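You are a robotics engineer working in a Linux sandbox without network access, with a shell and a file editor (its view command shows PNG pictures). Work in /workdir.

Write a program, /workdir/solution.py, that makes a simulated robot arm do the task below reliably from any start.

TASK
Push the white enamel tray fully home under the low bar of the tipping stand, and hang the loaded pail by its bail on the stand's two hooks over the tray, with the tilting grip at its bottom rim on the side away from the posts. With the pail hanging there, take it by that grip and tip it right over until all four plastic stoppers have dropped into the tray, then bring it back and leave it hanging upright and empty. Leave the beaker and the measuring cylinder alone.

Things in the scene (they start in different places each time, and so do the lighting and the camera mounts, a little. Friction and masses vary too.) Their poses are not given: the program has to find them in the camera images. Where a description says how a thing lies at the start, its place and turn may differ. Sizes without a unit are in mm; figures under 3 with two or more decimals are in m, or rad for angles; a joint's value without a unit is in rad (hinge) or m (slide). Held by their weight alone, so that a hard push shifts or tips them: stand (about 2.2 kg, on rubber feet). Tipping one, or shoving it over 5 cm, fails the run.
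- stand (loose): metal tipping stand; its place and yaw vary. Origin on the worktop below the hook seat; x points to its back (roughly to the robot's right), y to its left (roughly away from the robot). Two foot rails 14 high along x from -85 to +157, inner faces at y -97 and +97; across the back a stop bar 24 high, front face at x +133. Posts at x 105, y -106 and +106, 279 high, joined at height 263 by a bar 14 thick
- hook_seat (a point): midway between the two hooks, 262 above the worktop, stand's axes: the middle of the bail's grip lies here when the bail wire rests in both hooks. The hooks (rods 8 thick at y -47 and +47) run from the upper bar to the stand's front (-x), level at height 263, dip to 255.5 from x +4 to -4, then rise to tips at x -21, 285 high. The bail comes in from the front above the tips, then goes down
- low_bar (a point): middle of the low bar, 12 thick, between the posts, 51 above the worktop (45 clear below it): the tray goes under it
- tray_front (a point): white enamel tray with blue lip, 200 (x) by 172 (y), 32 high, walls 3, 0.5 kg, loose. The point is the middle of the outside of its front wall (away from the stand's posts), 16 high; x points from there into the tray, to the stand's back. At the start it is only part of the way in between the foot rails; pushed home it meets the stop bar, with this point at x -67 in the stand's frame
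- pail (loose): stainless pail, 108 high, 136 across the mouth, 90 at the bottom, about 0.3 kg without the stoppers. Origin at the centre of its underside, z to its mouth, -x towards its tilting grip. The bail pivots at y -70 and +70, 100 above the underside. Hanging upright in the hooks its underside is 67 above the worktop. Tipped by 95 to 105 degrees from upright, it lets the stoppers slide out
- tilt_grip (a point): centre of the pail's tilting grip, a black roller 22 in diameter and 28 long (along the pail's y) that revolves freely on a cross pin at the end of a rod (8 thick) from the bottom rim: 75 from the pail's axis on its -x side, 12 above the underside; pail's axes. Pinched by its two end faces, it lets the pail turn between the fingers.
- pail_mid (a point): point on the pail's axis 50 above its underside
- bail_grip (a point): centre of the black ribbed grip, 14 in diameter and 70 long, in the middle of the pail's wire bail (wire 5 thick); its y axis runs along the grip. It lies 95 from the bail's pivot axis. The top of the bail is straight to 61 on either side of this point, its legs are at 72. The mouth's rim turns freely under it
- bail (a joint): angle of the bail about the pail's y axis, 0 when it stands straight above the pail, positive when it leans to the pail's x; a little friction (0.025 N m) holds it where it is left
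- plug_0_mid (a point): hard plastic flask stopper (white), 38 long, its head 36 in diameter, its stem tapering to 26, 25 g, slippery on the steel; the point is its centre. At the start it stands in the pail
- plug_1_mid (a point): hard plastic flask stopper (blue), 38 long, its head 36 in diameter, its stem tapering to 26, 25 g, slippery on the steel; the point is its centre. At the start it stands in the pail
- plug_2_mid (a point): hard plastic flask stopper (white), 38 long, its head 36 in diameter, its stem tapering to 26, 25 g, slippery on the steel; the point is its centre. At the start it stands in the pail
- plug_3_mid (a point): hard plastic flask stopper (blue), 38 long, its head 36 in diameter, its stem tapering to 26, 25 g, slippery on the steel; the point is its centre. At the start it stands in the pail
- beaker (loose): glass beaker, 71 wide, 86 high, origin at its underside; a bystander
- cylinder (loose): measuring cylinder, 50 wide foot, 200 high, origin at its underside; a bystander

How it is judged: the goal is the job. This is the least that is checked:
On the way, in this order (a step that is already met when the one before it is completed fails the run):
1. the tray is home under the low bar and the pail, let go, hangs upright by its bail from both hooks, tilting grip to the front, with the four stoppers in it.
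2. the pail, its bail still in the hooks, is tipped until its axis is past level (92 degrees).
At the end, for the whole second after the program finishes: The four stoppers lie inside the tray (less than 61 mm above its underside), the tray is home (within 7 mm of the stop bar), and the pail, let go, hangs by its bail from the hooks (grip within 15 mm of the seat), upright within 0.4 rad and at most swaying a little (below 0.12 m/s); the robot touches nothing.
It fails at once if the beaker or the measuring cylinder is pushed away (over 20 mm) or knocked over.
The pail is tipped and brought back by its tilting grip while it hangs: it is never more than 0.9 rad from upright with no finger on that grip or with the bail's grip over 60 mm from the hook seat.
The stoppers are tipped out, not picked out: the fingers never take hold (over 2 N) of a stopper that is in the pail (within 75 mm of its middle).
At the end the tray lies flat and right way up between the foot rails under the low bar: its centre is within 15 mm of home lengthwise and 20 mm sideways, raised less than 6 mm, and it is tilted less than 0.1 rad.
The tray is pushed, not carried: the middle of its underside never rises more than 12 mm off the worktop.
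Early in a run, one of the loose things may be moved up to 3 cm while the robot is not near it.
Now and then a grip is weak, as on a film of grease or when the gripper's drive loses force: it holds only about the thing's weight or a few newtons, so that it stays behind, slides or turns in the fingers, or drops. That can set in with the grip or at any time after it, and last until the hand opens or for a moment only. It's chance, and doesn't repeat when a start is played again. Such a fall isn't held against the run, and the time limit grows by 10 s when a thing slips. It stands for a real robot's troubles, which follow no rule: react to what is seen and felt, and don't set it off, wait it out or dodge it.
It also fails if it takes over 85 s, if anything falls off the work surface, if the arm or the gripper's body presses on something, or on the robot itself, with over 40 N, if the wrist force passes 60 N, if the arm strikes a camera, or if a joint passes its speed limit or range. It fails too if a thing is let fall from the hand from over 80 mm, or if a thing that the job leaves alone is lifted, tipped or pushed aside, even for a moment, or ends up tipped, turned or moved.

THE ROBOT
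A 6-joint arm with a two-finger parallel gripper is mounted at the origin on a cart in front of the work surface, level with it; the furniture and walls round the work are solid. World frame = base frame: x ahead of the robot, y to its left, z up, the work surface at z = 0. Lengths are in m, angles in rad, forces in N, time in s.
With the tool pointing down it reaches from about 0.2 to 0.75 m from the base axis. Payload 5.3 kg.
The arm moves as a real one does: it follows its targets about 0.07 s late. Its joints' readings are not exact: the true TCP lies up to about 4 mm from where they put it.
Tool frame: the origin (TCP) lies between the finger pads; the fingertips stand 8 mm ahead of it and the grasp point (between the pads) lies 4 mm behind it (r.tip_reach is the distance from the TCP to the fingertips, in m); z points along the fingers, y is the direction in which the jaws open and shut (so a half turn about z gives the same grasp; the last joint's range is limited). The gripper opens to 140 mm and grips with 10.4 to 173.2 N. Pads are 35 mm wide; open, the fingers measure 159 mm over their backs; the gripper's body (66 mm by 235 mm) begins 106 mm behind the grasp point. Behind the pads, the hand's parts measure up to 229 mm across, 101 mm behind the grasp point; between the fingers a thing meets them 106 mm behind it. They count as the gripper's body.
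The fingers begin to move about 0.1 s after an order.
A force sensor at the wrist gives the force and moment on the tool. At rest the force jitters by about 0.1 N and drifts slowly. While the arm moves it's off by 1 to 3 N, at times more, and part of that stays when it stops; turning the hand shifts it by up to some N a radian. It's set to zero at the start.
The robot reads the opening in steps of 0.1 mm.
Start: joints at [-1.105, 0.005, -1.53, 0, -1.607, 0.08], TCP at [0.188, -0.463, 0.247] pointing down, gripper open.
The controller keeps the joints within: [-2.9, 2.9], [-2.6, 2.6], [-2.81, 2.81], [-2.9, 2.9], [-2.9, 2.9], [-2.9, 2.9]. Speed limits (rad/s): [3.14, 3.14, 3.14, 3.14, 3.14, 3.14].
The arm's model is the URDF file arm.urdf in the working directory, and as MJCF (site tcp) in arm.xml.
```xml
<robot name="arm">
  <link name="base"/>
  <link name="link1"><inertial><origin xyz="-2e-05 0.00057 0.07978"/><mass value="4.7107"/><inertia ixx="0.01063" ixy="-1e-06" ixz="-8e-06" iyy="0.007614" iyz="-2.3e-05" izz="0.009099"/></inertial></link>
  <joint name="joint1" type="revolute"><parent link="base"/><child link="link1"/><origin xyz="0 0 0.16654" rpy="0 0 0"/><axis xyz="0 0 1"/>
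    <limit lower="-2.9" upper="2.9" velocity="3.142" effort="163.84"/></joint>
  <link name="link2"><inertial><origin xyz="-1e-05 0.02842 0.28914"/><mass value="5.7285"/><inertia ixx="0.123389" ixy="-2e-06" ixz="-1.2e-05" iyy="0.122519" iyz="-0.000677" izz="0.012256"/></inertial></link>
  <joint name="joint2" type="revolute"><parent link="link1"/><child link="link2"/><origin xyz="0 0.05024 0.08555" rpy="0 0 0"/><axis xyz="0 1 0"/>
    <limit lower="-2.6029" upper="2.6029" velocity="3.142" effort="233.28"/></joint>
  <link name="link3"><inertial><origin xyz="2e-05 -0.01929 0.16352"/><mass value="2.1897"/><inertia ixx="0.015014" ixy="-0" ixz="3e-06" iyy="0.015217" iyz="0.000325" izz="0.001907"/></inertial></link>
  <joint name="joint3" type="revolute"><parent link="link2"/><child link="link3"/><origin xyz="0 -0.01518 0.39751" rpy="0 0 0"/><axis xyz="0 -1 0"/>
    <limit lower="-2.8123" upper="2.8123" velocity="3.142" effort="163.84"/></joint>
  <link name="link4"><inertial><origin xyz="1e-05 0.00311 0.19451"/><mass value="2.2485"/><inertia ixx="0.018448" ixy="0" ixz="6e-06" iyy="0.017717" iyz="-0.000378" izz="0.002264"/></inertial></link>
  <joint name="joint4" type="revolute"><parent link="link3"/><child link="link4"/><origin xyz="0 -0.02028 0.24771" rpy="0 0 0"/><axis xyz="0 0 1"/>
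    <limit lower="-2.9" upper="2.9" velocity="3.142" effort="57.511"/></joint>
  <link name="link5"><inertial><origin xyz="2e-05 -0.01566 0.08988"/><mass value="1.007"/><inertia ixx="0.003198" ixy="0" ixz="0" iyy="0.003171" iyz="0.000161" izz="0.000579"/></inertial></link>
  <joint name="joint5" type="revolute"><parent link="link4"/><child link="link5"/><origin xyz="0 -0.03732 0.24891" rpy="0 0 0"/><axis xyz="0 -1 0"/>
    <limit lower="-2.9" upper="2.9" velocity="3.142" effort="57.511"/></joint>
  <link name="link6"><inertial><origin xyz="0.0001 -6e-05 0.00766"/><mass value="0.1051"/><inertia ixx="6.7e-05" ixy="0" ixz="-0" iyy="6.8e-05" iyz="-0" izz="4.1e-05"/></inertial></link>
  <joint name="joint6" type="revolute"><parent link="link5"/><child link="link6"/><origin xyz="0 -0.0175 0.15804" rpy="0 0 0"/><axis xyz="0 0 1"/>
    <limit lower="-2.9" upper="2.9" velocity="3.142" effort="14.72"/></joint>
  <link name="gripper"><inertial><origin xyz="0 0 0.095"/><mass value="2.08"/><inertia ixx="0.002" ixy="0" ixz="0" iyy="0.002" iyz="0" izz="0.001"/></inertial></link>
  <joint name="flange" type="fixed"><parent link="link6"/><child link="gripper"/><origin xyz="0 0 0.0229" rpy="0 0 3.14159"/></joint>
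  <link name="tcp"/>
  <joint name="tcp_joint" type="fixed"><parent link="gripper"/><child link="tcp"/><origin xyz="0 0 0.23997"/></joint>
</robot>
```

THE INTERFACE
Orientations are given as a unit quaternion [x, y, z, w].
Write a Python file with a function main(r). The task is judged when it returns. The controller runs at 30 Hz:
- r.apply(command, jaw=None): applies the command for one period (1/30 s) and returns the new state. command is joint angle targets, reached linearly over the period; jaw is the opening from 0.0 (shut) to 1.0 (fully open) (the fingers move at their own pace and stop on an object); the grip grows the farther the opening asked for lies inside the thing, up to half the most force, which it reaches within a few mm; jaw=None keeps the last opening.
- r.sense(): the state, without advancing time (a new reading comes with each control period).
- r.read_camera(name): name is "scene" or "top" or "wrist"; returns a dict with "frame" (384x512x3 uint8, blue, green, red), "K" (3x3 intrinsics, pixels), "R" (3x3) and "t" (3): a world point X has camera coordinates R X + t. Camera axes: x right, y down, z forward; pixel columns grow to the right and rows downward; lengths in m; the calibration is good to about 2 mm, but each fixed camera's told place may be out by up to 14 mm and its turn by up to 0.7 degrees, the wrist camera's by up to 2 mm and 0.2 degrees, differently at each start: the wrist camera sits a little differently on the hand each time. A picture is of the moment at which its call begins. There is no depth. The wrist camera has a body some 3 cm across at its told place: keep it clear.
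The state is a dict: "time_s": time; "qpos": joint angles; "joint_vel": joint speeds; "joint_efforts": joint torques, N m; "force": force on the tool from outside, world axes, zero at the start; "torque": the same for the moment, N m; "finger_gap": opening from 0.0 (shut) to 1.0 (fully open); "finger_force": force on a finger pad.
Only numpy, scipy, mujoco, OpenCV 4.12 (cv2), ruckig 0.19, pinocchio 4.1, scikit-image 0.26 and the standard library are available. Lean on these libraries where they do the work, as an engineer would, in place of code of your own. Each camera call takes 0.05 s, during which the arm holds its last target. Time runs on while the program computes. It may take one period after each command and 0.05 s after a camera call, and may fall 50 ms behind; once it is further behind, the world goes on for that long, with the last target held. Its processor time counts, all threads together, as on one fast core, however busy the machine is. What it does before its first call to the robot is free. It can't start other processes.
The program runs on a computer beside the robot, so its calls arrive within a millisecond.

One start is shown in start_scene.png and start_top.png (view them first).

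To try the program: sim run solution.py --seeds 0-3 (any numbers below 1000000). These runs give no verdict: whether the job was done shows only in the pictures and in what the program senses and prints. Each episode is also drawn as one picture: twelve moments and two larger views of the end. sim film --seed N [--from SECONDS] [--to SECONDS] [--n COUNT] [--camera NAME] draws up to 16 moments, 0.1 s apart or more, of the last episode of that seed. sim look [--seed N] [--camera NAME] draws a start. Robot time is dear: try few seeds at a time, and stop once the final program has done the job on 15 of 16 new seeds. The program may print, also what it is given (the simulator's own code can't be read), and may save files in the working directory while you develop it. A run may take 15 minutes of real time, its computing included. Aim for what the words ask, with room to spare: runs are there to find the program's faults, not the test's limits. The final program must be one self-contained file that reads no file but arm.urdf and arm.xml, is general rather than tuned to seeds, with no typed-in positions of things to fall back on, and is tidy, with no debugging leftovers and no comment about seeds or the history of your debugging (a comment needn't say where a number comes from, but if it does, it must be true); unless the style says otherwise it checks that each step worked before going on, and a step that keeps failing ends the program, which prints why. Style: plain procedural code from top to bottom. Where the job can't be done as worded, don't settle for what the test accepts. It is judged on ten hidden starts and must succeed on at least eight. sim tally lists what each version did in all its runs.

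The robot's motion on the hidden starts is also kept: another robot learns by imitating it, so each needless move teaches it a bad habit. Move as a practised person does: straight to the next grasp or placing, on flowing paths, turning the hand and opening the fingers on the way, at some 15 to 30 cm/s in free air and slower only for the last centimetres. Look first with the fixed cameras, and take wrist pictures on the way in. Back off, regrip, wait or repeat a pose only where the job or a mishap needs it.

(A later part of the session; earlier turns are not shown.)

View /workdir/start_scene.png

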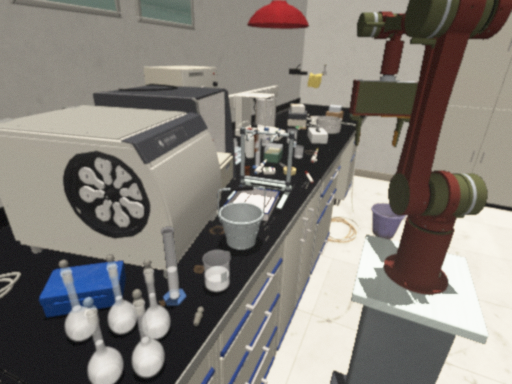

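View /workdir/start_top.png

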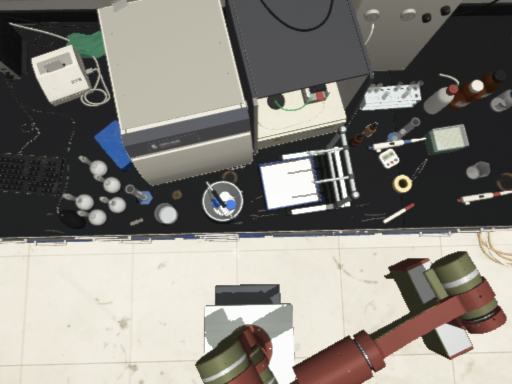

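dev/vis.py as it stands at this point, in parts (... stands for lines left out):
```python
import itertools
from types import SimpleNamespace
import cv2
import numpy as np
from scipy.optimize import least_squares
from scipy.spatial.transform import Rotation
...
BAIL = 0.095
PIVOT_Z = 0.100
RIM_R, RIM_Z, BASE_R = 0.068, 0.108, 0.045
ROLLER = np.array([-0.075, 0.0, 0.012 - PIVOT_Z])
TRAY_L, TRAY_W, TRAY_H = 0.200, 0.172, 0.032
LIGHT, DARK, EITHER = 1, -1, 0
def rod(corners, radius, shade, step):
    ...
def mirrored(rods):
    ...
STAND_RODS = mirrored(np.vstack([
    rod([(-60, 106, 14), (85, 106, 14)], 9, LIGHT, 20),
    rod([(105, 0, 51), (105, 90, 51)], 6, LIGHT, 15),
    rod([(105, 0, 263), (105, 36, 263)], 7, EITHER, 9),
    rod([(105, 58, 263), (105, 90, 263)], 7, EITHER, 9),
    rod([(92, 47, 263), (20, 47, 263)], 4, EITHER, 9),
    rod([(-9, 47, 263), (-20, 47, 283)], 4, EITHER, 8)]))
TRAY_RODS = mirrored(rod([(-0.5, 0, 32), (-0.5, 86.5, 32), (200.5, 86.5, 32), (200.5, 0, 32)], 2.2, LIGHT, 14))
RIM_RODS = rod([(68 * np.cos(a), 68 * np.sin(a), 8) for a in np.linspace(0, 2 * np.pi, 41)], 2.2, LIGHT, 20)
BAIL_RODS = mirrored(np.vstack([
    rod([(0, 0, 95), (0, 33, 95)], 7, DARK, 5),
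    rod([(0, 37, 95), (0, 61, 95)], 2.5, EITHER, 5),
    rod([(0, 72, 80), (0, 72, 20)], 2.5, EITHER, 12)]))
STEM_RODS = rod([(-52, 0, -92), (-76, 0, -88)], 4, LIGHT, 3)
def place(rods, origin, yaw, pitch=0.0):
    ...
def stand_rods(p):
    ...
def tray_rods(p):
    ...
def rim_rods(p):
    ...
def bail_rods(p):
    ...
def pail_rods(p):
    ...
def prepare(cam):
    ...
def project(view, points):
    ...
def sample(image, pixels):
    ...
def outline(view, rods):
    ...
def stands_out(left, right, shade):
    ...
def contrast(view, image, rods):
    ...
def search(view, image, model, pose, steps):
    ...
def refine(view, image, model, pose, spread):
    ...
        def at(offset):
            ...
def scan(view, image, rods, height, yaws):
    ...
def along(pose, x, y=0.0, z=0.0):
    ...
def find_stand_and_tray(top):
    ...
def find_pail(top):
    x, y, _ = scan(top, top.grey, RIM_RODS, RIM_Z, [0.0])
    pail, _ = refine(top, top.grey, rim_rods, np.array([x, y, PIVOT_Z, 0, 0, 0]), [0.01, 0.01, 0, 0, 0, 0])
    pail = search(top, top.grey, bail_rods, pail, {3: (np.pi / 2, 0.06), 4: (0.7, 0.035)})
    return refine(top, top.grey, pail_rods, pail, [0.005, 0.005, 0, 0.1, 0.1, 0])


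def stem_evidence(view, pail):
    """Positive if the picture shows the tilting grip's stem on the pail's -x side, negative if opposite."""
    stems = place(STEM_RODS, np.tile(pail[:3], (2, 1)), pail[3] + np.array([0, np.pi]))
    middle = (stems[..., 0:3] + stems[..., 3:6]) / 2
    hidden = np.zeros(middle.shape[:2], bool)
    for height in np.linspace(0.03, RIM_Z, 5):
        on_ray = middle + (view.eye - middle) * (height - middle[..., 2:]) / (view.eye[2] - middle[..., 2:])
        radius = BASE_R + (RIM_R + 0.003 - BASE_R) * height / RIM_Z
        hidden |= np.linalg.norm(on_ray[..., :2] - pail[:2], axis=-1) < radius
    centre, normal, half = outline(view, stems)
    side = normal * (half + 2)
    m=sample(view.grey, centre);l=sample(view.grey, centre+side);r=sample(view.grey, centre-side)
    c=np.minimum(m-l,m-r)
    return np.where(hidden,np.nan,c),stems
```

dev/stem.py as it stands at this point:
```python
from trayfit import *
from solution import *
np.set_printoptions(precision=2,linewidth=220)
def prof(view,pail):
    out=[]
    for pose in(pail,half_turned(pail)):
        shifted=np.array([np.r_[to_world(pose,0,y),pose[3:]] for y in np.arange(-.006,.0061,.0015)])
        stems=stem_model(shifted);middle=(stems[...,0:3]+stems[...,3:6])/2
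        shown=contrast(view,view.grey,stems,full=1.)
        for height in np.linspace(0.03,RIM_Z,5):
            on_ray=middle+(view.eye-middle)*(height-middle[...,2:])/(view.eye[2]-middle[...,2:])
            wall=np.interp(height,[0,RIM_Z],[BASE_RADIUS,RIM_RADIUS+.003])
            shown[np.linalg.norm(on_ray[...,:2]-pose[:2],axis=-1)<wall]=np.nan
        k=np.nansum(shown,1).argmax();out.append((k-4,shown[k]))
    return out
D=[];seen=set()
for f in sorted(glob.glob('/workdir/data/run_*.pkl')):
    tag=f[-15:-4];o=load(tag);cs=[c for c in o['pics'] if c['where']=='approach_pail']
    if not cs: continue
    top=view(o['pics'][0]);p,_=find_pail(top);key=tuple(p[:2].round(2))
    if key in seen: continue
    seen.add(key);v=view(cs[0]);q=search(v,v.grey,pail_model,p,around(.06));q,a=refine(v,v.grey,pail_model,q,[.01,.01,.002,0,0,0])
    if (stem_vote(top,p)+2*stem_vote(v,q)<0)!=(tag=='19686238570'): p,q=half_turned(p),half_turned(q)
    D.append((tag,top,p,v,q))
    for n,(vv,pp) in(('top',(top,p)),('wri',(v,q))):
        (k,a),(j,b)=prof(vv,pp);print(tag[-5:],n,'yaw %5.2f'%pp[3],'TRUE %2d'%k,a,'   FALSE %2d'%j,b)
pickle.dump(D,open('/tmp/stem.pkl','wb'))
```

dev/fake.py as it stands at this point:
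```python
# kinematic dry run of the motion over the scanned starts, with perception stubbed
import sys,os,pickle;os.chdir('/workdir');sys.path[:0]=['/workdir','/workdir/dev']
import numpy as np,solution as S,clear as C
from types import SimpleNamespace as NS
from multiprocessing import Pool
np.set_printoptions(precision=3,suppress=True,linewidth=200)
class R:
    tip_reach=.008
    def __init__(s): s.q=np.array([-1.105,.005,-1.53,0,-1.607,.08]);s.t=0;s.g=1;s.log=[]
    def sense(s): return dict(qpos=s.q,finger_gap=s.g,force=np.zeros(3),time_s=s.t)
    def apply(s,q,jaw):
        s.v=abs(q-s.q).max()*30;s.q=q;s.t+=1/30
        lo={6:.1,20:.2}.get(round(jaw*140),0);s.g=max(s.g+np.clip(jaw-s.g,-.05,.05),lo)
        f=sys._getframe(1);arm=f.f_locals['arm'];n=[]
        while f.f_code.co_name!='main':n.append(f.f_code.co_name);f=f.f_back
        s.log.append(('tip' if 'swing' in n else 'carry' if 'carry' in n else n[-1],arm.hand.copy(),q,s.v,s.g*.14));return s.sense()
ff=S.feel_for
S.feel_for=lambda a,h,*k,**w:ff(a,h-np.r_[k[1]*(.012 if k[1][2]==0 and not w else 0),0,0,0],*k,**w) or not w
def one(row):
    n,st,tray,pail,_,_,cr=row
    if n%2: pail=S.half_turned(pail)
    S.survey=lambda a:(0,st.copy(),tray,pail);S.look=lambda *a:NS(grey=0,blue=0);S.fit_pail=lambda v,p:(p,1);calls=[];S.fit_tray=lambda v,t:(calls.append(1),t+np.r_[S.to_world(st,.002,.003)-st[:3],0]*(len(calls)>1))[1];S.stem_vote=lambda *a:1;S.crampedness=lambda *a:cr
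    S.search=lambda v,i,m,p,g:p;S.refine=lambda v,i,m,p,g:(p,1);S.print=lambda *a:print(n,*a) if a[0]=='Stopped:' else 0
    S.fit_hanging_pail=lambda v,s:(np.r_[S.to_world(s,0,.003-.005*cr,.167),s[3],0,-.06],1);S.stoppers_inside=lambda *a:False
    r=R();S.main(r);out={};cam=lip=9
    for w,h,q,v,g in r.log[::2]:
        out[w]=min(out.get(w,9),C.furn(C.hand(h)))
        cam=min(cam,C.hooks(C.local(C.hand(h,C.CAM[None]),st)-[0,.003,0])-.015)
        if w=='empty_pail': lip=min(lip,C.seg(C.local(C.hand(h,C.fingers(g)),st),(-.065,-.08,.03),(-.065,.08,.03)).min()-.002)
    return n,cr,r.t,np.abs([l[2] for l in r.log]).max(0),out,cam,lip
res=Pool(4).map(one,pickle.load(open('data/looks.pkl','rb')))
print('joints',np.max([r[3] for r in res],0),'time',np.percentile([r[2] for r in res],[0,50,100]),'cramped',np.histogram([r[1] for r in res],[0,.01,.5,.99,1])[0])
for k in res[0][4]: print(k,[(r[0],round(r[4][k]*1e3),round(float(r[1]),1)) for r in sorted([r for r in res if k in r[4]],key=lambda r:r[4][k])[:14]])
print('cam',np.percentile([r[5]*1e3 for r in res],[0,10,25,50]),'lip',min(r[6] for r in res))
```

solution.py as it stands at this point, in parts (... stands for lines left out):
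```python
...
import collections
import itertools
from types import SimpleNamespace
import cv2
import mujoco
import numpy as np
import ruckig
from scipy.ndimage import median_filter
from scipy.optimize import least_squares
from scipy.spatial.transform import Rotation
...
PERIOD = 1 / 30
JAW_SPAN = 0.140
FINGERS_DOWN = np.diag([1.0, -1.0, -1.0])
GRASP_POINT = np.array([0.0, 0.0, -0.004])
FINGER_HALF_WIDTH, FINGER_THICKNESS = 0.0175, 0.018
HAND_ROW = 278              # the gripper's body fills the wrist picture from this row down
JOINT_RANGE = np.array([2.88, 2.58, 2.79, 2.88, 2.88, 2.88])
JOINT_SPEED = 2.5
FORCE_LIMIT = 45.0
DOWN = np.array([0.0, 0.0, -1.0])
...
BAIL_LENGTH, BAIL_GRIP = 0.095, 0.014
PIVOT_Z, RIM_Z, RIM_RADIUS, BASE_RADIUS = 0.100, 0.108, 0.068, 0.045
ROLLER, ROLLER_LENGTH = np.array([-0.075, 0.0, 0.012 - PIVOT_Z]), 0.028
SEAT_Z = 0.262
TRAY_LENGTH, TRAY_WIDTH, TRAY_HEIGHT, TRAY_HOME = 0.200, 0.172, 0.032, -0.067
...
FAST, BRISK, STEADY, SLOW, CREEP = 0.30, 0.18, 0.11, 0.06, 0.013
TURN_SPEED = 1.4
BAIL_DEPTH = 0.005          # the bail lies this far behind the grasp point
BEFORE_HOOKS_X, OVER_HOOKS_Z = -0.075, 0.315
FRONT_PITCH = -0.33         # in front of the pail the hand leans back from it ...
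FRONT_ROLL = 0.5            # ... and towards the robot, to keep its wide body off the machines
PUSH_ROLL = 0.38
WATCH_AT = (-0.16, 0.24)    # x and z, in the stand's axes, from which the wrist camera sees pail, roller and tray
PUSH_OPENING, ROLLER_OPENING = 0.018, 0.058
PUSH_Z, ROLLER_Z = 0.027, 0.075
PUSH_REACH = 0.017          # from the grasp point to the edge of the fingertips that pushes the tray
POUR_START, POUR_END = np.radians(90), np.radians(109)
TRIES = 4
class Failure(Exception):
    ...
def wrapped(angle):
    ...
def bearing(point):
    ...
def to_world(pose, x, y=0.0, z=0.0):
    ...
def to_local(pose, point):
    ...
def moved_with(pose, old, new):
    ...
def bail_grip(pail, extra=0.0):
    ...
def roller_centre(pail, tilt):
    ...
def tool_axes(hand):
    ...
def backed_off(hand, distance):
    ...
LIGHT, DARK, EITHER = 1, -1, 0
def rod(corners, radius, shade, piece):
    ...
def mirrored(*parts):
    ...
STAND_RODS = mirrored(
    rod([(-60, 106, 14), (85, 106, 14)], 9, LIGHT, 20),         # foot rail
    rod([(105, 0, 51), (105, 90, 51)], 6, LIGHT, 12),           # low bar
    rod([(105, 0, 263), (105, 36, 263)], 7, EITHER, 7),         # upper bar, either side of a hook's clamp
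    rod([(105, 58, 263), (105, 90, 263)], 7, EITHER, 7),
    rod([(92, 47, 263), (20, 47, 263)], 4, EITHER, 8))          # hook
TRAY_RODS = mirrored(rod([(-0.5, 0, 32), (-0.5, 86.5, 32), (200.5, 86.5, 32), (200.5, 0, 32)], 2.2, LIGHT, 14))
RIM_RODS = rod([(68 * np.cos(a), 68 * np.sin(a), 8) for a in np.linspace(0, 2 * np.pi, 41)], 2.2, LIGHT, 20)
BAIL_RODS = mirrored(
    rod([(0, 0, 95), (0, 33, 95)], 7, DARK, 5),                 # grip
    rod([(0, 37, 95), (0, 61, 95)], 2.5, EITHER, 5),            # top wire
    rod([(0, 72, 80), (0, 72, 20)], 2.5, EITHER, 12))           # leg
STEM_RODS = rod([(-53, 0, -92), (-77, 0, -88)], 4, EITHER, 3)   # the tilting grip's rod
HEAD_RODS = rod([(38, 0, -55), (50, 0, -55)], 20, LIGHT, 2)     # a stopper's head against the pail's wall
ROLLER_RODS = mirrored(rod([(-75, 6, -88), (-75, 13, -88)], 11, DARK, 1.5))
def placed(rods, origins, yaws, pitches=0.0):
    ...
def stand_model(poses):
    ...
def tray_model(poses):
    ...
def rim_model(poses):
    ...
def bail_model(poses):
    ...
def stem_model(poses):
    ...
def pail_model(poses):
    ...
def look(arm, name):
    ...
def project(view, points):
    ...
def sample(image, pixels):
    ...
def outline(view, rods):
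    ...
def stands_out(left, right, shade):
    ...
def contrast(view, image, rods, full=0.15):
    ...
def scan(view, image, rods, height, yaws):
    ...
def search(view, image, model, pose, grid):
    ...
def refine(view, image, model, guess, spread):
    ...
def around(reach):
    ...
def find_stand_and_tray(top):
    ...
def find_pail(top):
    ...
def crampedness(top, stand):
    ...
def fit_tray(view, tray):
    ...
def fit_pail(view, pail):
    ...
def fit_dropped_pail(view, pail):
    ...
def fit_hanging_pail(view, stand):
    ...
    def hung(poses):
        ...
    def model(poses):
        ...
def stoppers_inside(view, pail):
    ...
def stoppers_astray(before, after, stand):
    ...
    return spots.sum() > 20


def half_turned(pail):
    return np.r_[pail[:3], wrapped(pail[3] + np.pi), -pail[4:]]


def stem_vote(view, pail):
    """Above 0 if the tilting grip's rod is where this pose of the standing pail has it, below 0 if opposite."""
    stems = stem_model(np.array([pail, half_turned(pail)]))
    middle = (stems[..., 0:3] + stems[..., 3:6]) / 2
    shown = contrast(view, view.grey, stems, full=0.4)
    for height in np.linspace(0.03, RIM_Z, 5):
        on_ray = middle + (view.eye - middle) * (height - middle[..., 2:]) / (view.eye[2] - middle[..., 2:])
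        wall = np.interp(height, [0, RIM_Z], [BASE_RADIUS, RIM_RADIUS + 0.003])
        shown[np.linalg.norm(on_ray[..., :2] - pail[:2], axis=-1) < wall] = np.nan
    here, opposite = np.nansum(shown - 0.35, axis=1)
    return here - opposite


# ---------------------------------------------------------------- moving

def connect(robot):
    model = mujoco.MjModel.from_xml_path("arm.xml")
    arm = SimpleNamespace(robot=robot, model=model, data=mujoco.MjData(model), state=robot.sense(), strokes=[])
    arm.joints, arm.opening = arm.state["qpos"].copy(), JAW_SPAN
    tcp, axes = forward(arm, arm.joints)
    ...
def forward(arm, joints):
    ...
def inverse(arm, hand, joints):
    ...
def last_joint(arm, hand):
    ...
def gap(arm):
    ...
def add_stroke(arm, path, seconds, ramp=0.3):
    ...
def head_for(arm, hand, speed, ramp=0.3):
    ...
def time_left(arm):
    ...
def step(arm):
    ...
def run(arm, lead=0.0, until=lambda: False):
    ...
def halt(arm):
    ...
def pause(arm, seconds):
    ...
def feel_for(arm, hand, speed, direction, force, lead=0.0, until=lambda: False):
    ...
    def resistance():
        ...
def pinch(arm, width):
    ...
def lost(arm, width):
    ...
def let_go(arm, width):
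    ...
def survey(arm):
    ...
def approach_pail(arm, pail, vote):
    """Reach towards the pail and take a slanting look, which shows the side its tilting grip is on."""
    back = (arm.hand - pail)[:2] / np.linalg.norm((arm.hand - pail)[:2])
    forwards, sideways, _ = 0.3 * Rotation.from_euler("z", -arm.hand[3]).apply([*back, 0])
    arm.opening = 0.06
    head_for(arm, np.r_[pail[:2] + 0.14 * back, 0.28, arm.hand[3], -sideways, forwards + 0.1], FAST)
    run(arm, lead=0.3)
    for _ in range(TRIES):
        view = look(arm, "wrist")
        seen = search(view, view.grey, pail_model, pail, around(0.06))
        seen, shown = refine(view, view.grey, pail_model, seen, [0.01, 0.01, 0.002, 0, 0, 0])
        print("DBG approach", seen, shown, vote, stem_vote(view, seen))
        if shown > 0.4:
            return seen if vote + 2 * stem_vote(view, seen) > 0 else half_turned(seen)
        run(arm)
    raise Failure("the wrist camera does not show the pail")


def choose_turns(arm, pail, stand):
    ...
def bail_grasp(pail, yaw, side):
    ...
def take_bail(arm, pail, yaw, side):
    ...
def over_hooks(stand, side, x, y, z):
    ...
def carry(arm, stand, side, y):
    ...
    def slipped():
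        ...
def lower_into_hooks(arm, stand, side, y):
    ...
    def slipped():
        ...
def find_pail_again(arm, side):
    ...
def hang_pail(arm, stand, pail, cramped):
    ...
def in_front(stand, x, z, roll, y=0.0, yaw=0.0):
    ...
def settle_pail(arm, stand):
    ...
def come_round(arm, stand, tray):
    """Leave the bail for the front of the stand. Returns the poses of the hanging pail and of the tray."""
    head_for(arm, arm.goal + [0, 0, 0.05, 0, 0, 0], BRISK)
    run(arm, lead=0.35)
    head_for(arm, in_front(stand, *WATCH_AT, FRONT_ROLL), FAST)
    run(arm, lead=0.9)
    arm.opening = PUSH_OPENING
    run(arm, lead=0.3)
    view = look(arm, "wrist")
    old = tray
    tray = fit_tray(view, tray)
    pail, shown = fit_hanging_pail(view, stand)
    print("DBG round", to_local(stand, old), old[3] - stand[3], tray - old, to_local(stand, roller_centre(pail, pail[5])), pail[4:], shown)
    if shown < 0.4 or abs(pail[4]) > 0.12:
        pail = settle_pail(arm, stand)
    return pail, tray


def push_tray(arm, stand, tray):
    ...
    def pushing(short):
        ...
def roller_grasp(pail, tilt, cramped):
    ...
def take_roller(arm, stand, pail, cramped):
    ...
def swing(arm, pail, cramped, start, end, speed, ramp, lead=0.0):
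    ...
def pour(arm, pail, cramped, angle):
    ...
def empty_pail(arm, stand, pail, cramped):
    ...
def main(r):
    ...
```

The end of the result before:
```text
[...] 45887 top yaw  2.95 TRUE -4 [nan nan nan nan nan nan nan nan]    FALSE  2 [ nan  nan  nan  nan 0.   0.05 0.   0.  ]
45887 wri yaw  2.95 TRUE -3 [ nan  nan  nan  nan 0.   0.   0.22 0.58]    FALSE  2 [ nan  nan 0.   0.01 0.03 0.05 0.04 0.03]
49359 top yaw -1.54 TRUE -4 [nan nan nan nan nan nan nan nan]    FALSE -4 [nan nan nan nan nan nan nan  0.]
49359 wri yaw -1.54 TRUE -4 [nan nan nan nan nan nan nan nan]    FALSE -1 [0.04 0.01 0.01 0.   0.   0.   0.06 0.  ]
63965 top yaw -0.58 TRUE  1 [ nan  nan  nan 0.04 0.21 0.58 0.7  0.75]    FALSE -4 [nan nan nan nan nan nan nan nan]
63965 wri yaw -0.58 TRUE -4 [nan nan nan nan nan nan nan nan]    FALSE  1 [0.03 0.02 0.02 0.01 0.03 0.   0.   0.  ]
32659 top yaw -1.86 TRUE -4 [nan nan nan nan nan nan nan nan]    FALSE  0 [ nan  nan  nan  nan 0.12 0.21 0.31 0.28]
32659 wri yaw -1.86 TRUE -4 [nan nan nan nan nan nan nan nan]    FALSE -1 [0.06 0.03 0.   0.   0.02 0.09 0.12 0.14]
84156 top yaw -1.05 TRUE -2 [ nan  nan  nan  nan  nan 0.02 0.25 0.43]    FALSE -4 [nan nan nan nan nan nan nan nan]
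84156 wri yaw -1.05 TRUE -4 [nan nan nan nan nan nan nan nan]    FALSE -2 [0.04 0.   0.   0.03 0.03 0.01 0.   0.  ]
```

```bash
cd /workdir && python3 - <<'E'
s=open('solution.py').read()
def rep(a,b):
    global s
    assert s.count(a)==1,(s.count(a),a)
    s=s.replace(a,b)
def between(a,b,new):
    global s
    i=s.index(a);j=s.index(b,i);s=s[:i]+new+s[j:]
between("def stem_vote(","# ---------------------------------------------------------------- moving",'''def stem_evidence(view, pail):
    """Above 0 if the tilting grip's rod shows about where this pose has it, below 0 if that place is seen bare."""
    stems = stem_model(np.array([np.r_[to_world(pail, 0, y), pail[3:]] for y in np.linspace(-0.006, 0.006, 9)]))
    middle = (stems[..., 0:3] + stems[..., 3:6]) / 2
    shown = contrast(view, view.grey, stems, full=0.6)
    for height in np.linspace(0.03, RIM_Z, 5):
        on_ray = middle + (view.eye - middle) * (height - middle[..., 2:]) / (view.eye[2] - middle[..., 2:])
        wall = np.interp(height, [0, RIM_Z], [BASE_RADIUS, RIM_RADIUS + 0.003])
        shown[np.linalg.norm(on_ray[..., :2] - pail[:2], axis=-1) < wall] = np.nan
    return np.nansum(max(shown, key=np.nansum) - 0.35)


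def stem_vote(view, pail):
    """Above 0 if this pose of the standing pail is right, below 0 if it is half a turn out."""
    return stem_evidence(view, pail) - stem_evidence(view, half_turned(pail))


''')
rep("        if shown > 0.4:\n            return seen if","        if shown > 0.33:\n            return seen if")
open('solution.py','w').write(s)
E
cd dev; python3 - <<'E'
import pickle,sys;sys.path.insert(0,'/workdir')
from solution import *
for tag,top,p,v,q in pickle.load(open('/tmp/stem.pkl','rb')):
    a,b=stem_vote(top,p),stem_vote(v,q);print(tag,'%.2f  %.1f %.1f  %.1f'%(p[3],a,b,a+2*b))
E
cat /tmp/p3.txt; cd ..; cp solution.py dev/solution_dbg.py
python3 - <<'E'
import re
s=open('/workdir/solution.py').read()
s=''.join(l for l in s.splitlines(True) if 'DBG' not in l)
s=s.replace("    old = tray\n","")
open('/workdir/solution.py','w').write(s)
E
sed -n '1,62p;345,385p' solution.py; sed -n '/- the job/,$p' solution.py; python3 -m pyflakes solution.py; awk 'length>120' solution.py
```

```text
19444189799 -0.39  2.6 3.6  9.9
19685929741 -0.89  0.0 2.5  5.1
19686238570 2.80  1.4 4.5  10.4
19686328765 -1.69  1.2 2.5  6.2
19686337710 1.22  2.1 5.2  12.5
19867116841 -1.33  0.5 1.9  4.2
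19867395627 -1.57  0.9 2.5  5.9
19867612462 -2.65  1.4 1.6  4.6
20965521413 -1.86  0.8 2.5  5.8
21429395936 -1.43  1.0 2.4  5.8
21465183200 -1.05  0.0 2.7  5.4
21915142680 -0.96  0.4 2.6  5.5
21915615538 0.20  1.1 1.3  3.7
22068945887 2.95  1.3 1.8  4.9
22068949359 -1.54  0.3 2.6  5.5
22118063965 -0.58  1.6 2.6  6.9
22123932659 -1.86  -0.1 2.0  3.9
27133084156 -1.05  0.1 2.6  5.3
 | out  6.9 (s6 b1) left 0 x 49 bad 8 | out  2.0 (s2 b1) left 0 x 58 bad 12 (((90,1.2),(109,0.16)),0)
 | out  5.6 (s5 b2) left 0 x 38 bad 8 | out  2.4 (s2 b1) left 0 x 56 bad 12 (((84,1.2),(109,0.16)),0)
"""Hang a pail on the tipping stand, push the tray home under it, and tip the stoppers into the tray.

Things are found by fitting models made of short rods to the pictures: roughly with the top camera,
then exactly with the wrist camera on the way in. The hand follows a sum of overlapping strokes,
so that its path flows from one into the next.

Poses are arrays in m and rad:
  stand, tray   x, y, z, yaw
  pail          x, y, z of the middle of the bail's pivot axis, yaw, lean of the bail, tilt of the pail
  hand          x, y, z of the grasp point, yaw, roll, pitch (all 0: fingers down, camera on the +x side)
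"""
import collections
import itertools
from types import SimpleNamespace

import cv2
import mujoco
import numpy as np
import ruckig
from scipy.ndimage import median_filter
from scipy.optimize import least_squares
from scipy.spatial.transform import Rotation

cv2.setNumThreads(1)

# The robot
PERIOD = 1 / 30
JAW_SPAN = 0.140
FINGERS_DOWN = np.diag([1.0, -1.0, -1.0])
GRASP_POINT = np.array([0.0, 0.0, -0.004])
FINGER_HALF_WIDTH, FINGER_THICKNESS = 0.0175, 0.018
HAND_ROW = 278              # the gripper's body fills the wrist picture from this row down
JOINT_RANGE = np.array([2.88, 2.58, 2.79, 2.88, 2.88, 2.88])
JOINT_SPEED = 2.5
FORCE_LIMIT = 45.0
DOWN = np.array([0.0, 0.0, -1.0])

# The things
BAIL_LENGTH, BAIL_GRIP = 0.095, 0.014
PIVOT_Z, RIM_Z, RIM_RADIUS, BASE_RADIUS = 0.100, 0.108, 0.068, 0.045
ROLLER, ROLLER_LENGTH = np.array([-0.075, 0.0, 0.012 - PIVOT_Z]), 0.028
SEAT_Z = 0.262
TRAY_LENGTH, TRAY_WIDTH, TRAY_HEIGHT, TRAY_HOME = 0.200, 0.172, 0.032, -0.067

# The way of doing it
FAST, BRISK, STEADY, SLOW, CREEP = 0.30, 0.18, 0.11, 0.06, 0.013
TURN_SPEED = 1.4
BAIL_DEPTH = 0.005          # the bail lies this far behind the grasp point
BEFORE_HOOKS_X, OVER_HOOKS_Z = -0.075, 0.315
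FRONT_PITCH = -0.33         # in front of the pail the hand leans back from it ...
FRONT_ROLL = 0.5            # ... and towards the robot, to keep its wide body off the machines
PUSH_ROLL = 0.38
WATCH_AT = (-0.16, 0.24)    # x and z, in the stand's axes, from which the wrist camera sees pail, roller and tray
PUSH_OPENING, ROLLER_OPENING = 0.018, 0.058
PUSH_Z, ROLLER_Z = 0.027, 0.075
PUSH_REACH = 0.017          # from the grasp point to the edge of the fingertips that pushes the tray
POUR_START, POUR_END = np.radians(90), np.radians(109)
TRIES = 4


class Failure(Exception):
    """A step that cannot be made to work."""
    pail, _ = refine(view, view.grey, rim_model, pail, [0.01, 0.01, 0.005, 0, 0, 0.1])
    pail = search(view, view.grey, bail_model, pail[[0, 1, 2, 3, 5, 5]], {3: (0.4, 0.05), 4: (0.42, 0.03)})
    return refine(view, view.grey, pail_model, pail, [0.005, 0.005, 0.005, 0.1, 0.1, 0.1])


def fit_hanging_pail(view, stand):
    """The pail in the hooks. The share that shows is that of its rim or its tilting grip, whichever is less."""
    def hung(poses):
        """These poses place the bail's grip in the stand's axes."""
        x, y, z, yaw, lean, tilt = poses.T
        pivots = np.c_[x - BAIL_LENGTH * np.sin(lean), y, z - BAIL_LENGTH * np.cos(lean)]
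        return np.c_[stand[:3] + Rotation.from_euler("z", stand[3]).apply(pivots), stand[3] + yaw, lean, tilt]

    def model(poses):
        pails = hung(poses)
        return placed(np.vstack([RIM_RODS, STEM_RODS, ROLLER_RODS]), pails[:, :3], pails[:, 3], pails[:, 5])

    pose = search(view, view.grey, model, np.array([0, 0, SEAT_Z, 0, 0, 0]),
                  {1: (0.009, 0.003), 4: (0.24, 0.03), 5: (0.3, 0.03)})
    pose, _ = refine(view, view.grey, model, pose, [0.001, 0.004, 0.001, 0, 0.1, 0.1])
    shown = contrast(view, view.grey, model(pose[None]))[0]
    return hung(pose[None])[0], min(np.nanmean(np.r_[part, 0]) for part in np.split(shown, [len(RIM_RODS)]))


def stoppers_inside(view, pail):
    """Whether a stopper shows in the hanging pail: anything blue, or a white head leaning on the far wall."""
    around_axis = np.linspace(0, 2 * np.pi, 48, endpoint=False)
    grid = np.array([(radius * np.cos(a), radius * np.sin(a), 0.04 - PIVOT_Z)
                     for radius in np.linspace(0.005, 0.045, 9) for a in around_axis])
    points = pail[:3] + Rotation.from_euler("ZY", pail[[3, 5]]).apply(grid)
    blueness = sample(view.blue, project(view, points[None])[0])
    blue = np.mean(blueness > np.nanpercentile(blueness, 10) + 0.4)
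    turns = np.radians(np.arange(-70, 71, 5))
    heads = placed(HEAD_RODS, np.tile(pail[:3], (len(turns), 1)), pail[3] + turns)
    white = np.nan_to_num(contrast(view, view.grey, heads, full=0.3)).mean(axis=1).max()
    return blue > 0.02 or white > 0.6


def stoppers_astray(before, after, stand):
    """Whether a stopper has turned up beside the tray between two of the top camera's pictures."""
    change = np.maximum(after.grey - before.grey, after.blue - before.blue)
# ---------------------------------------------------------------- the job

def survey(arm):
    """The top camera's picture and the rough poses of the stand, the tray and the pail in it."""
    for _ in range(TRIES):
        top = look(arm, "top")
        stand, tray, stand_shown = find_stand_and_tray(top)
        pail, pail_shown = find_pail(top)
        if min(stand_shown, pail_shown) > 0.45:
            return top, stand, tray, pail
    raise Failure("the top camera does not show the stand, the tray and the pail")


def approach_pail(arm, pail, vote):
    """Reach towards the pail and take a slanting look, which shows the side its tilting grip is on."""
    back = (arm.hand - pail)[:2] / np.linalg.norm((arm.hand - pail)[:2])
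    forwards, sideways, _ = 0.3 * Rotation.from_euler("z", -arm.hand[3]).apply([*back, 0])
    arm.opening = 0.06
    head_for(arm, np.r_[pail[:2] + 0.14 * back, 0.28, arm.hand[3], -sideways, forwards + 0.1], FAST)
    run(arm, lead=0.3)
    for _ in range(TRIES):
        view = look(arm, "wrist")
        seen = search(view, view.grey, pail_model, pail, around(0.06))
        seen, shown = refine(view, view.grey, pail_model, seen, [0.01, 0.01, 0.002, 0, 0, 0])
        if shown > 0.33:
            return seen if vote + 2 * stem_vote(view, seen) > 0 else half_turned(seen)
        run(arm)
    raise Failure("the wrist camera does not show the pail")


def choose_turns(arm, pail, stand):
    """The hand's yaw at the pail, and its yaw from the pail's: the least turning that the last joint allows."""
    options = []
    for side in (np.pi / 2, -np.pi / 2):
        yaw = bearing(pail) + wrapped(pail[3] + side - bearing(pail))
        poses = bail_grasp(pail, yaw, side)[0], over_hooks(stand, side, BEFORE_HOOKS_X, 0, OVER_HOOKS_Z)
        strain = max(2.78, *(last_joint(arm, hand) for hand in poses))
        options.append((strain, np.abs(np.diff([arm.goal[3], yaw, stand[3] + side, stand[3]])).sum(), yaw, side))
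    return min(options)[2:]


def bail_grasp(pail, yaw, side):
    """Hand pose and jaw opening for the bail.

    The hand leans a little towards the robot, away from the machines; the closing jaws swing the bail into line.
    """
    outwards = np.cos(pail[3] - bearing(pail))
    lean = np.clip(-0.2 * outwards, pail[4] - 0.45, pail[4] + 0.45)
    centre = bail_grip(np.r_[pail[:4], lean], -BAIL_DEPTH)
    opening = BAIL_GRIP + 2 * (BAIL_LENGTH * abs(np.sin(lean - pail[4])) + 0.018)
    return np.r_[centre, yaw + wrapped(pail[3] + side - yaw), lean * np.sign(side), 0], min(opening, JAW_SPAN)


def take_bail(arm, pail, yaw, side):
    """Come down on the bail, correcting by a last look, and pinch it. True if it is held."""
    hand, arm.opening = bail_grasp(pail, yaw, side)
    head_for(arm, backed_off(hand, 0.075), FAST)
    run(arm, lead=0.25)
    pail, shown = fit_pail(look(arm, "wrist"), pail)
    if shown < 0.4:
        run(arm)
        return False
    hand, arm.opening = bail_grasp(pail, yaw, side)
    head_for(arm, hand, BRISK)
    run(arm)
    return pinch(arm, BAIL_GRIP)


def over_hooks(stand, side, x, y, z):
    """Hand pose that holds the bail's grip at a point in the stand's axes."""
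    return np.r_[to_world(stand, x, y, z - BAIL_DEPTH), stand[3] + side, 0, 0]


def carry(arm, stand, side, y):
    """Bring the pail over the hooks, finding them on the way.

    Returns the stand's pose and the picture that shows it, or None after a slip.
    """
    def slipped():
        return lost(arm, BAIL_GRIP)

    head_for(arm, arm.goal + [0, 0, 0.1, 0, 0, 0], BRISK)
    if run(arm, lead=0.55, until=slipped):
        return None
    head_for(arm, over_hooks(stand, side, BEFORE_HOOKS_X, 0, OVER_HOOKS_Z), 0.25, ramp=0.45)
    if run(arm, lead=0.3, until=slipped):
        return None
    for _ in range(TRIES):
        view = look(arm, "wrist")
        seen = search(view, view.grey, stand_model, stand, around(0.048))
        seen, shown = refine(view, view.grey, stand_model, seen, [0.01, 0.01, 0.003, 0.05])
        if shown > 0.45:
            head_for(arm, over_hooks(seen, side, 0, y, OVER_HOOKS_Z), 0.14)
            fell_short = run(arm, lead=0.25, until=slipped) and to_local(seen, arm.hand)[0] < -0.01
            return None if fell_short else (seen, view)
        run(arm)
    raise Failure("the wrist camera does not show the hooks")


def lower_into_hooks(arm, stand, side, y):
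    """Go down until the hooks take the weight, or the bail has slipped into them, and let go."""
    def slipped():
        return lost(arm, BAIL_GRIP)

    if not feel_for(arm, over_hooks(stand, side, 0, y, SEAT_Z + 0.006), SLOW, DOWN, 7.0, 0.15, slipped):
        feel_for(arm, over_hooks(stand, side, 0, y, SEAT_Z - 0.009), CREEP, DOWN, 3.5, 0, slipped)
    let_go(arm, BAIL_GRIP)


def find_pail_again(arm, side):
    """Open the hand, rise and look for the pail that it left behind."""
    guess = np.r_[arm.hand[:2], PIVOT_Z, arm.hand[3] - side, 0, 0]
    halt(arm)
    arm.opening = 0.09
    head_for(arm, np.r_[guess[:2], max(arm.hand[2], 0.29), guess[3] + side, 0, 0], BRISK)
    run(arm)
    for _ in range(TRIES):
        pause(arm, 0.3)
        pail, shown = fit_dropped_pail(look(arm, "wrist"), guess)
        if shown > 0.35:
            return pail
    raise Failure("the pail slipped and is no longer standing under the hand")


def hang_pail(arm, stand, pail, cramped):
    """Hang the pail in the hooks, a little towards the robot if it is cramped.

    Returns the stand's exact pose and the picture that shows it.
    """
    y = -0.005 * cramped
    for _ in range(TRIES):
        yaw, side = choose_turns(arm, pail, stand)
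        arrived = take_bail(arm, pail, yaw, side) and carry(arm, stand, side, y)
        if arrived:
            stand, view = arrived
            lower_into_hooks(arm, stand, side, y)
            return stand, view
        print("The bail is not in the hand; taking it again.")
        pail = find_pail_again(arm, side)
    raise Failure("the pail could not be carried to the hooks")


def in_front(stand, x, z, roll, y=0.0, yaw=0.0):
    """Hand pose in front of the hanging pail, with the jaws along its roller."""
    return np.r_[to_world(stand, x, y, z), stand[3] + yaw, roll, FRONT_PITCH]


def settle_pail(arm, stand):
    """Stand back and look at the hanging pail; if it swings, stop it with the fingertips. Returns its pose."""
    for _ in range(TRIES):
        head_for(arm, in_front(stand, *WATCH_AT, FRONT_ROLL), FAST)
        run(arm)
        rollers = []
        for _ in range(3):
            pause(arm, 0.15)
            pail, shown = fit_hanging_pail(look(arm, "wrist"), stand)
            rollers.append(roller_centre(pail, pail[5]) if shown > 0.35 else np.full(3, np.nan))
        if np.ptp(rollers, axis=0).max() < 0.008:
            return pail
        print("The pail is swinging; steadying it.")
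        arm.opening = 0.004
        head_for(arm, in_front(stand, -0.15, ROLLER_Z, FRONT_ROLL), FAST)
        run(arm, lead=0.3)
        head_for(arm, in_front(stand, -0.088, ROLLER_Z, PUSH_ROLL), SLOW)
        run(arm)
        pause(arm, 0.8)
        head_for(arm, in_front(stand, -0.108, ROLLER_Z, PUSH_ROLL), CREEP)
        run(arm, lead=0.3)
    raise Failure("the pail does not hang still in the hooks with its tilting grip to the front")


def come_round(arm, stand, tray):
    """Leave the bail for the front of the stand. Returns the poses of the hanging pail and of the tray."""
    head_for(arm, arm.goal + [0, 0, 0.05, 0, 0, 0], BRISK)
    run(arm, lead=0.35)
    head_for(arm, in_front(stand, *WATCH_AT, FRONT_ROLL), FAST)
    run(arm, lead=0.9)
    arm.opening = PUSH_OPENING
    run(arm, lead=0.3)
    view = look(arm, "wrist")
    tray = fit_tray(view, tray)
    pail, shown = fit_hanging_pail(view, stand)
    if shown < 0.4 or abs(pail[4]) > 0.12:
        pail = settle_pail(arm, stand)
    return pail, tray


def push_tray(arm, stand, tray):
    """Push the tray until the stop bar is felt where it should be.

    Two fingertips steer it, keeping its back on the middle line so that its corners pass the posts.
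    """
    x, y, _ = to_local(stand, tray)
    aside = np.clip(y + TRAY_LENGTH * (tray[3] - stand[3]), -0.006, 0.006)
    home = TRAY_HOME - PUSH_REACH
    inwards, leftwards = to_world(stand, 1) - stand[:3], to_world(stand, 0, 1) - stand[:3]

    def pushing(short):
        return in_front(stand, home - short, PUSH_Z, PUSH_ROLL, aside)

    arm.opening = PUSH_OPENING
    head_for(arm, in_front(stand, x - PUSH_REACH - 0.016, PUSH_Z, FRONT_ROLL, y + aside, -y / TRAY_LENGTH), FAST)
    run(arm, lead=0.15)
    for _ in range(TRIES):
        caught = feel_for(arm, pushing(0.006), STEADY, inwards, 13.0, lead=0.1)
        stopped = caught or feel_for(arm, pushing(-0.012), CREEP, inwards, 3.5)
        short = home - to_local(stand, arm.hand)[0]
        if stopped and short < 0.005:
            head_for(arm, pushing(0.012), STEADY, ramp=0.15)
            run(arm, lead=0.1)
            return
        print("The tray has not met the stop bar; pushing again behind the corner that has caught.")
        aside = -np.copysign(0.03, arm.state["force"] @ leftwards)
        head_for(arm, arm.goal - np.r_[0.012 * inwards, 0, 0, 0], STEADY, ramp=0.15)
        run(arm, lead=0.1)
        head_for(arm, pushing(short + 0.012), STEADY)
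        run(arm, lead=0.1)
    raise Failure("the tray does not go home")


def roller_grasp(pail, tilt, cramped):
    """Hand pose at the roller for a tilt of the pail.

    The hand leans back from the pail's rim and comes upright as the rim swings away. Where it is cramped it stands
    steeper, and passes the rim by holding the roller nearer the front edge of the pads.
    """
    pitch = -0.35 + 0.18 * cramped + (0.35 + 0.05 * cramped) * np.tanh(1.2 * (tilt - pail[5]))
    shift = Rotation.from_euler("ZY", [pail[3], pitch]).apply([-0.007 * cramped, 0, 0.003 * cramped])
    return np.r_[roller_centre(pail, tilt) + shift, pail[3], 0, pitch]


def take_roller(arm, stand, pail, cramped):
    """Straddle the roller from the front, giving up the lean towards the robot last, and pinch it. True if held."""
    hand = roller_grasp(pail, pail[5], cramped)
    head_for(arm, in_front(stand, -0.098, ROLLER_Z - 0.005, PUSH_ROLL), BRISK)
    pause(arm, 0.15)
    arm.opening = ROLLER_OPENING
    run(arm, lead=0.3)
    head_for(arm, hand + [0, 0, 0, 0, 0.15, 0], STEADY)
    run(arm, lead=0.4)
    add_stroke(arm, lambda s: s * np.array([0, 0, 0, 0, -0.15, 0]), 0.2 + 0.5 * cramped)
    run(arm)
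    return pinch(arm, ROLLER_LENGTH)


def swing(arm, pail, cramped, start, end, speed, ramp, lead=0.0):
    """Lead the roller round the bail's pivots from one tilt of the pail to another. False after a slip."""
    add_stroke(arm, lambda s: roller_grasp(pail, start + s * (end - start), cramped), abs(end - start) / speed, ramp)
    return not run(arm, lead, until=lambda: lost(arm, ROLLER_LENGTH))


def pour(arm, pail, cramped, angle):
    """Tip the pail, slowly at the end so that the stoppers do not fall in a heap. False after a slip."""
    if not (swing(arm, pail, cramped, pail[5], POUR_START, speed=1.2, ramp=0.4, lead=0.4)
            and swing(arm, pail, cramped, POUR_START, angle, speed=0.16, ramp=0.3)):
        return False
    pause(arm, 0.3)
    return not lost(arm, ROLLER_LENGTH)


def empty_pail(arm, stand, pail, cramped):
    """Tip the pail by its roller until it is seen to be empty, and leave it hanging still."""
    held = empty = spilt = False
    angle = POUR_END
    for _ in range(TRIES):
        held = held or take_roller(arm, stand, pail, cramped)
        before = look(arm, "top")
        poured = held and pour(arm, pail, cramped, angle)
        held = poured and swing(arm, pail, cramped, angle, pail[5], speed=1.4, ramp=0.45)
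        if held:
            spilt = spilt or stoppers_astray(before, look(arm, "top"), stand)
            view = look(arm, "wrist")
            rim = search(view, view.grey, rim_model, pail, around(0.028))
            held = abs(to_local(pail, rim)[0]) < 0.011
        if not held:
            print("The roller has slipped in the fingers or out of them; standing back.")
            halt(arm)
            let_go(arm, ROLLER_LENGTH)
            pail = settle_pail(arm, stand)
            view = look(arm, "wrist")
        empty = poured and not stoppers_inside(view, pail)
        if empty:
            break
        if poured:
            print("A stopper is still in the pail; tipping it farther.")
            angle = POUR_END + 0.15
    if held:
        let_go(arm, ROLLER_LENGTH)
        head_for(arm, arm.goal - np.r_[0.03 * DOWN, 0, 0, 0], STEADY)
        run(arm)
    if not empty:
        raise Failure("the pail could not be emptied")
    if spilt:
        raise Failure("a stopper has bounced out of the tray")


def main(r):
    arm = connect(r)
    try:
        top, rough_stand, rough_tray, rough_pail = survey(arm)
        cramped = crampedness(top, rough_stand)
        pail = approach_pail(arm, rough_pail, stem_vote(top, rough_pail))
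        top_camera_error = np.r_[(pail - rough_pail)[:2], 0, 0]
        stand, view = hang_pail(arm, rough_stand + top_camera_error, pail, cramped)
        tray = fit_tray(view, moved_with(rough_tray, rough_stand, stand))
        pail, tray_from_front = come_round(arm, stand, tray)
        # The joints' errors change as the hand turns; the tray, seen both times, shows by how much.
        push_tray(arm, moved_with(stand, tray, tray_from_front), tray_from_front)
        empty_pail(arm, stand, pail, cramped)
        print("Done: the tray is home and the pail hangs empty.")
    except Failure as failure:
        print("Stopped:", failure)
```

```bash
cd /workdir && python3 - <<'E'
s=open('solution.py').read()
def rep(a,b):
    global s
    assert s.count(a)==1,(s.count(a),a)
    s=s.replace(a,b)
rep("PUSH_Z, ROLLER_Z = 0.027, 0.075\n","PUSH_Z = 0.027\n")
rep("POUR_START, POUR_END =","ROLLER_X, ROLLER_Z = -0.098, 0.075      # the grasp point, in the stand's axes, as the fingers' edges reach the roller\nPOUR_START, POUR_END =")
rep("in_front(stand, -0.15, ROLLER_Z","in_front(stand, ROLLER_X - 0.05, ROLLER_Z")
rep("in_front(stand, -0.088, ROLLER_Z","in_front(stand, ROLLER_X + 0.01, ROLLER_Z")
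rep("in_front(stand, -0.108, ROLLER_Z","in_front(stand, ROLLER_X - 0.01, ROLLER_Z")
rep("in_front(stand, -0.098, ROLLER_Z","in_front(stand, ROLLER_X, ROLLER_Z")
rep("so that the stoppers do not fall in a heap","so that the stoppers leave it gently")
rep('"The tray has not met the stop bar; pushing again behind the corner that has caught."','"The tray has not met the stop bar; pushing again on the side that drags."')
rep("""        if stopped and short < 0.005:
""","""        if stopped and short < 0.005:
            # Clear of the wall before rising, or the fingers would drag the tray up with them.
""")
rep("FAST, BRISK, STEADY, SLOW, CREEP = 0.30, 0.18, 0.11, 0.06, 0.013\nTURN_SPEED = 1.4\n","FAST, BRISK, STEADY, SLOW, CREEP = 0.30, 0.18, 0.11, 0.06, 0.013      # m/s\nTURN_SPEED = 1.4            # rad/s\n")
open('solution.py','w').write(s)
import ast,re
t=ast.parse(s);names=[n.name for n in t.body if isinstance(n,ast.FunctionDef)]+[x.id for n in t.body if isinstance(n,ast.Assign) for x in ast.walk(n) if isinstance(x,ast.Name) and isinstance(x.ctx,ast.Store)]
print('unused',[n for n in names if len(re.findall(r'\b%s\b'%n,s))<2],max(map(len,s.splitlines())))
E
pkill -f p3.py; cd dev; sed -i 's/S.stoppers_inside=lambda \*a:False/S.stoppers_inside=S.stoppers_astray=lambda *a:False/' fake.py; python3 fake.py; cd ..; sim run solution.py --seeds 1000-1003
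```

```text
unused ['main'] 119
joints [1.105 0.6   2.534 0.773 1.862 2.84 ] time [20.5  22.35 25.  ] cramped [85  9  7 19]
approach_pail [(128, 109, 0.0), (146, 111, 0.1), (132, 113, 0.0), (216, 115, 0.0), (191, 119, 1.0), (207, 121, 0.0), (201, 121, 0.0), (149, 123, 0.0), (173, 124, 1.0), (179, 125, 0.0), (203, 125, 1.0), (162, 125, 0.0), (196, 126, 0.0), (208, 126, 0.0)]
hang_pail [(179, 18, 0.0), (173, 24, 1.0), (110, 30, 0.9), (120, 33, 1.0), (101, 33, 0.0), (132, 33, 0.0), (105, 34, 0.0), (207, 35, 0.0), (109, 41, 0.3), (189, 42, 0.0), (188, 43, 0.0), (122, 43, 0.0), (128, 43, 0.0), (130, 43, 0.0)]
carry [(191, 7, 1.0), (159, 7, 0.1), (133, 8, 0.0), (146, 16, 0.1), (149, 16, 0.0), (132, 16, 0.0), (179, 18, 0.0), (201, 19, 0.0), (110, 20, 0.9), (139, 21, 0.0), (147, 22, 0.0), (171, 22, 1.0), (219, 22, 0.0), (120, 22, 1.0)]
come_round [(209, 23, 1.0), (191, 24, 1.0), (172, 26, 1.0), (197, 27, 0.7), (215, 29, 1.0), (199, 31, 1.0), (157, 32, 1.0), (134, 34, 0.4), (180, 37, 0.9), (100, 40, 0.9), (140, 41, 1.0), (112, 41, 1.0), (159, 42, 0.1), (115, 43, 1.0)]
push_tray [(209, 3, 1.0), (157, 10, 1.0), (199, 11, 1.0), (215, 17, 1.0), (100, 24, 0.9), (112, 25, 1.0), (140, 25, 1.0), (134, 26, 0.4), (171, 29, 1.0), (115, 29, 1.0), (110, 32, 0.9), (187, 32, 0.7), (164, 36, 1.0), (106, 38, 1.0)]
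empty_pail [(140, -12, 1.0), (171, -8, 1.0), (115, -7, 1.0), (157, -2, 1.0), (172, 2, 1.0), (209, 2, 1.0), (191, 3, 1.0), (164, 4, 1.0), (120, 6, 1.0), (106, 7, 1.0), (141, 8, 1.0), (199, 12, 1.0), (134, 12, 0.4), (215, 12, 1.0)]
tip [(140, -12, 1.0), (171, -8, 1.0), (115, -7, 1.0), (157, -2, 1.0), (172, 2, 1.0), (191, 2, 1.0), (164, 4, 1.0), (120, 6, 1.0), (209, 6, 1.0), (106, 7, 1.0), (141, 8, 1.0), (199, 12, 1.0), (134, 12, 0.4), (215, 12, 1.0)]
cam [ 8.919  8.924 17.046 23.173] lip 0.0066621167467110585
seed 1000: ran (24.4 s, 0.3 s of it while the program computed)
  peaks (forces smoothed over 0.04 s; joint_speed as a share of its limit): {'wrist_N': 9.08, 'joint_speed': 0.77}
  printed:
    Done: the tray is home and the pail hangs empty.
seed 1001: ran (27.76 s, 0.29 s of it while the program computed)
  peaks (forces smoothed over 0.04 s; joint_speed as a share of its limit): {'wrist_N': 9.33, 'joint_speed': 0.78}
  printed:
    Done: the tray is home and the pail hangs empty.
seed 1002: ran (25.43 s, 0.1 s of it while the program computed)
  peaks (forces smoothed over 0.04 s; joint_speed as a share of its limit): {'wrist_N': 12.54, 'joint_speed': 0.76}
  printed:
    Done: the tray is home and the pail hangs empty.
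seed 1003: ran (24.9 s, 0.3 s of it while the program computed)
  peaks (forces smoothed over 0.04 s; joint_speed as a share of its limit): {'wrist_N': 7.87, 'joint_speed': 0.78}
  printed:
    Done: the tray is home and the pail hangs empty.
seed 1000 drawn, picture: /workdir/pics/film_58_1000.png
seed 1001 drawn, picture: /workdir/pics/film_58_1001.png
seed 1002 drawn, picture: /workdir/pics/film_58_1002.png
seed 1003 drawn, picture: /workdir/pics/film_58_1003.png
4 run
```

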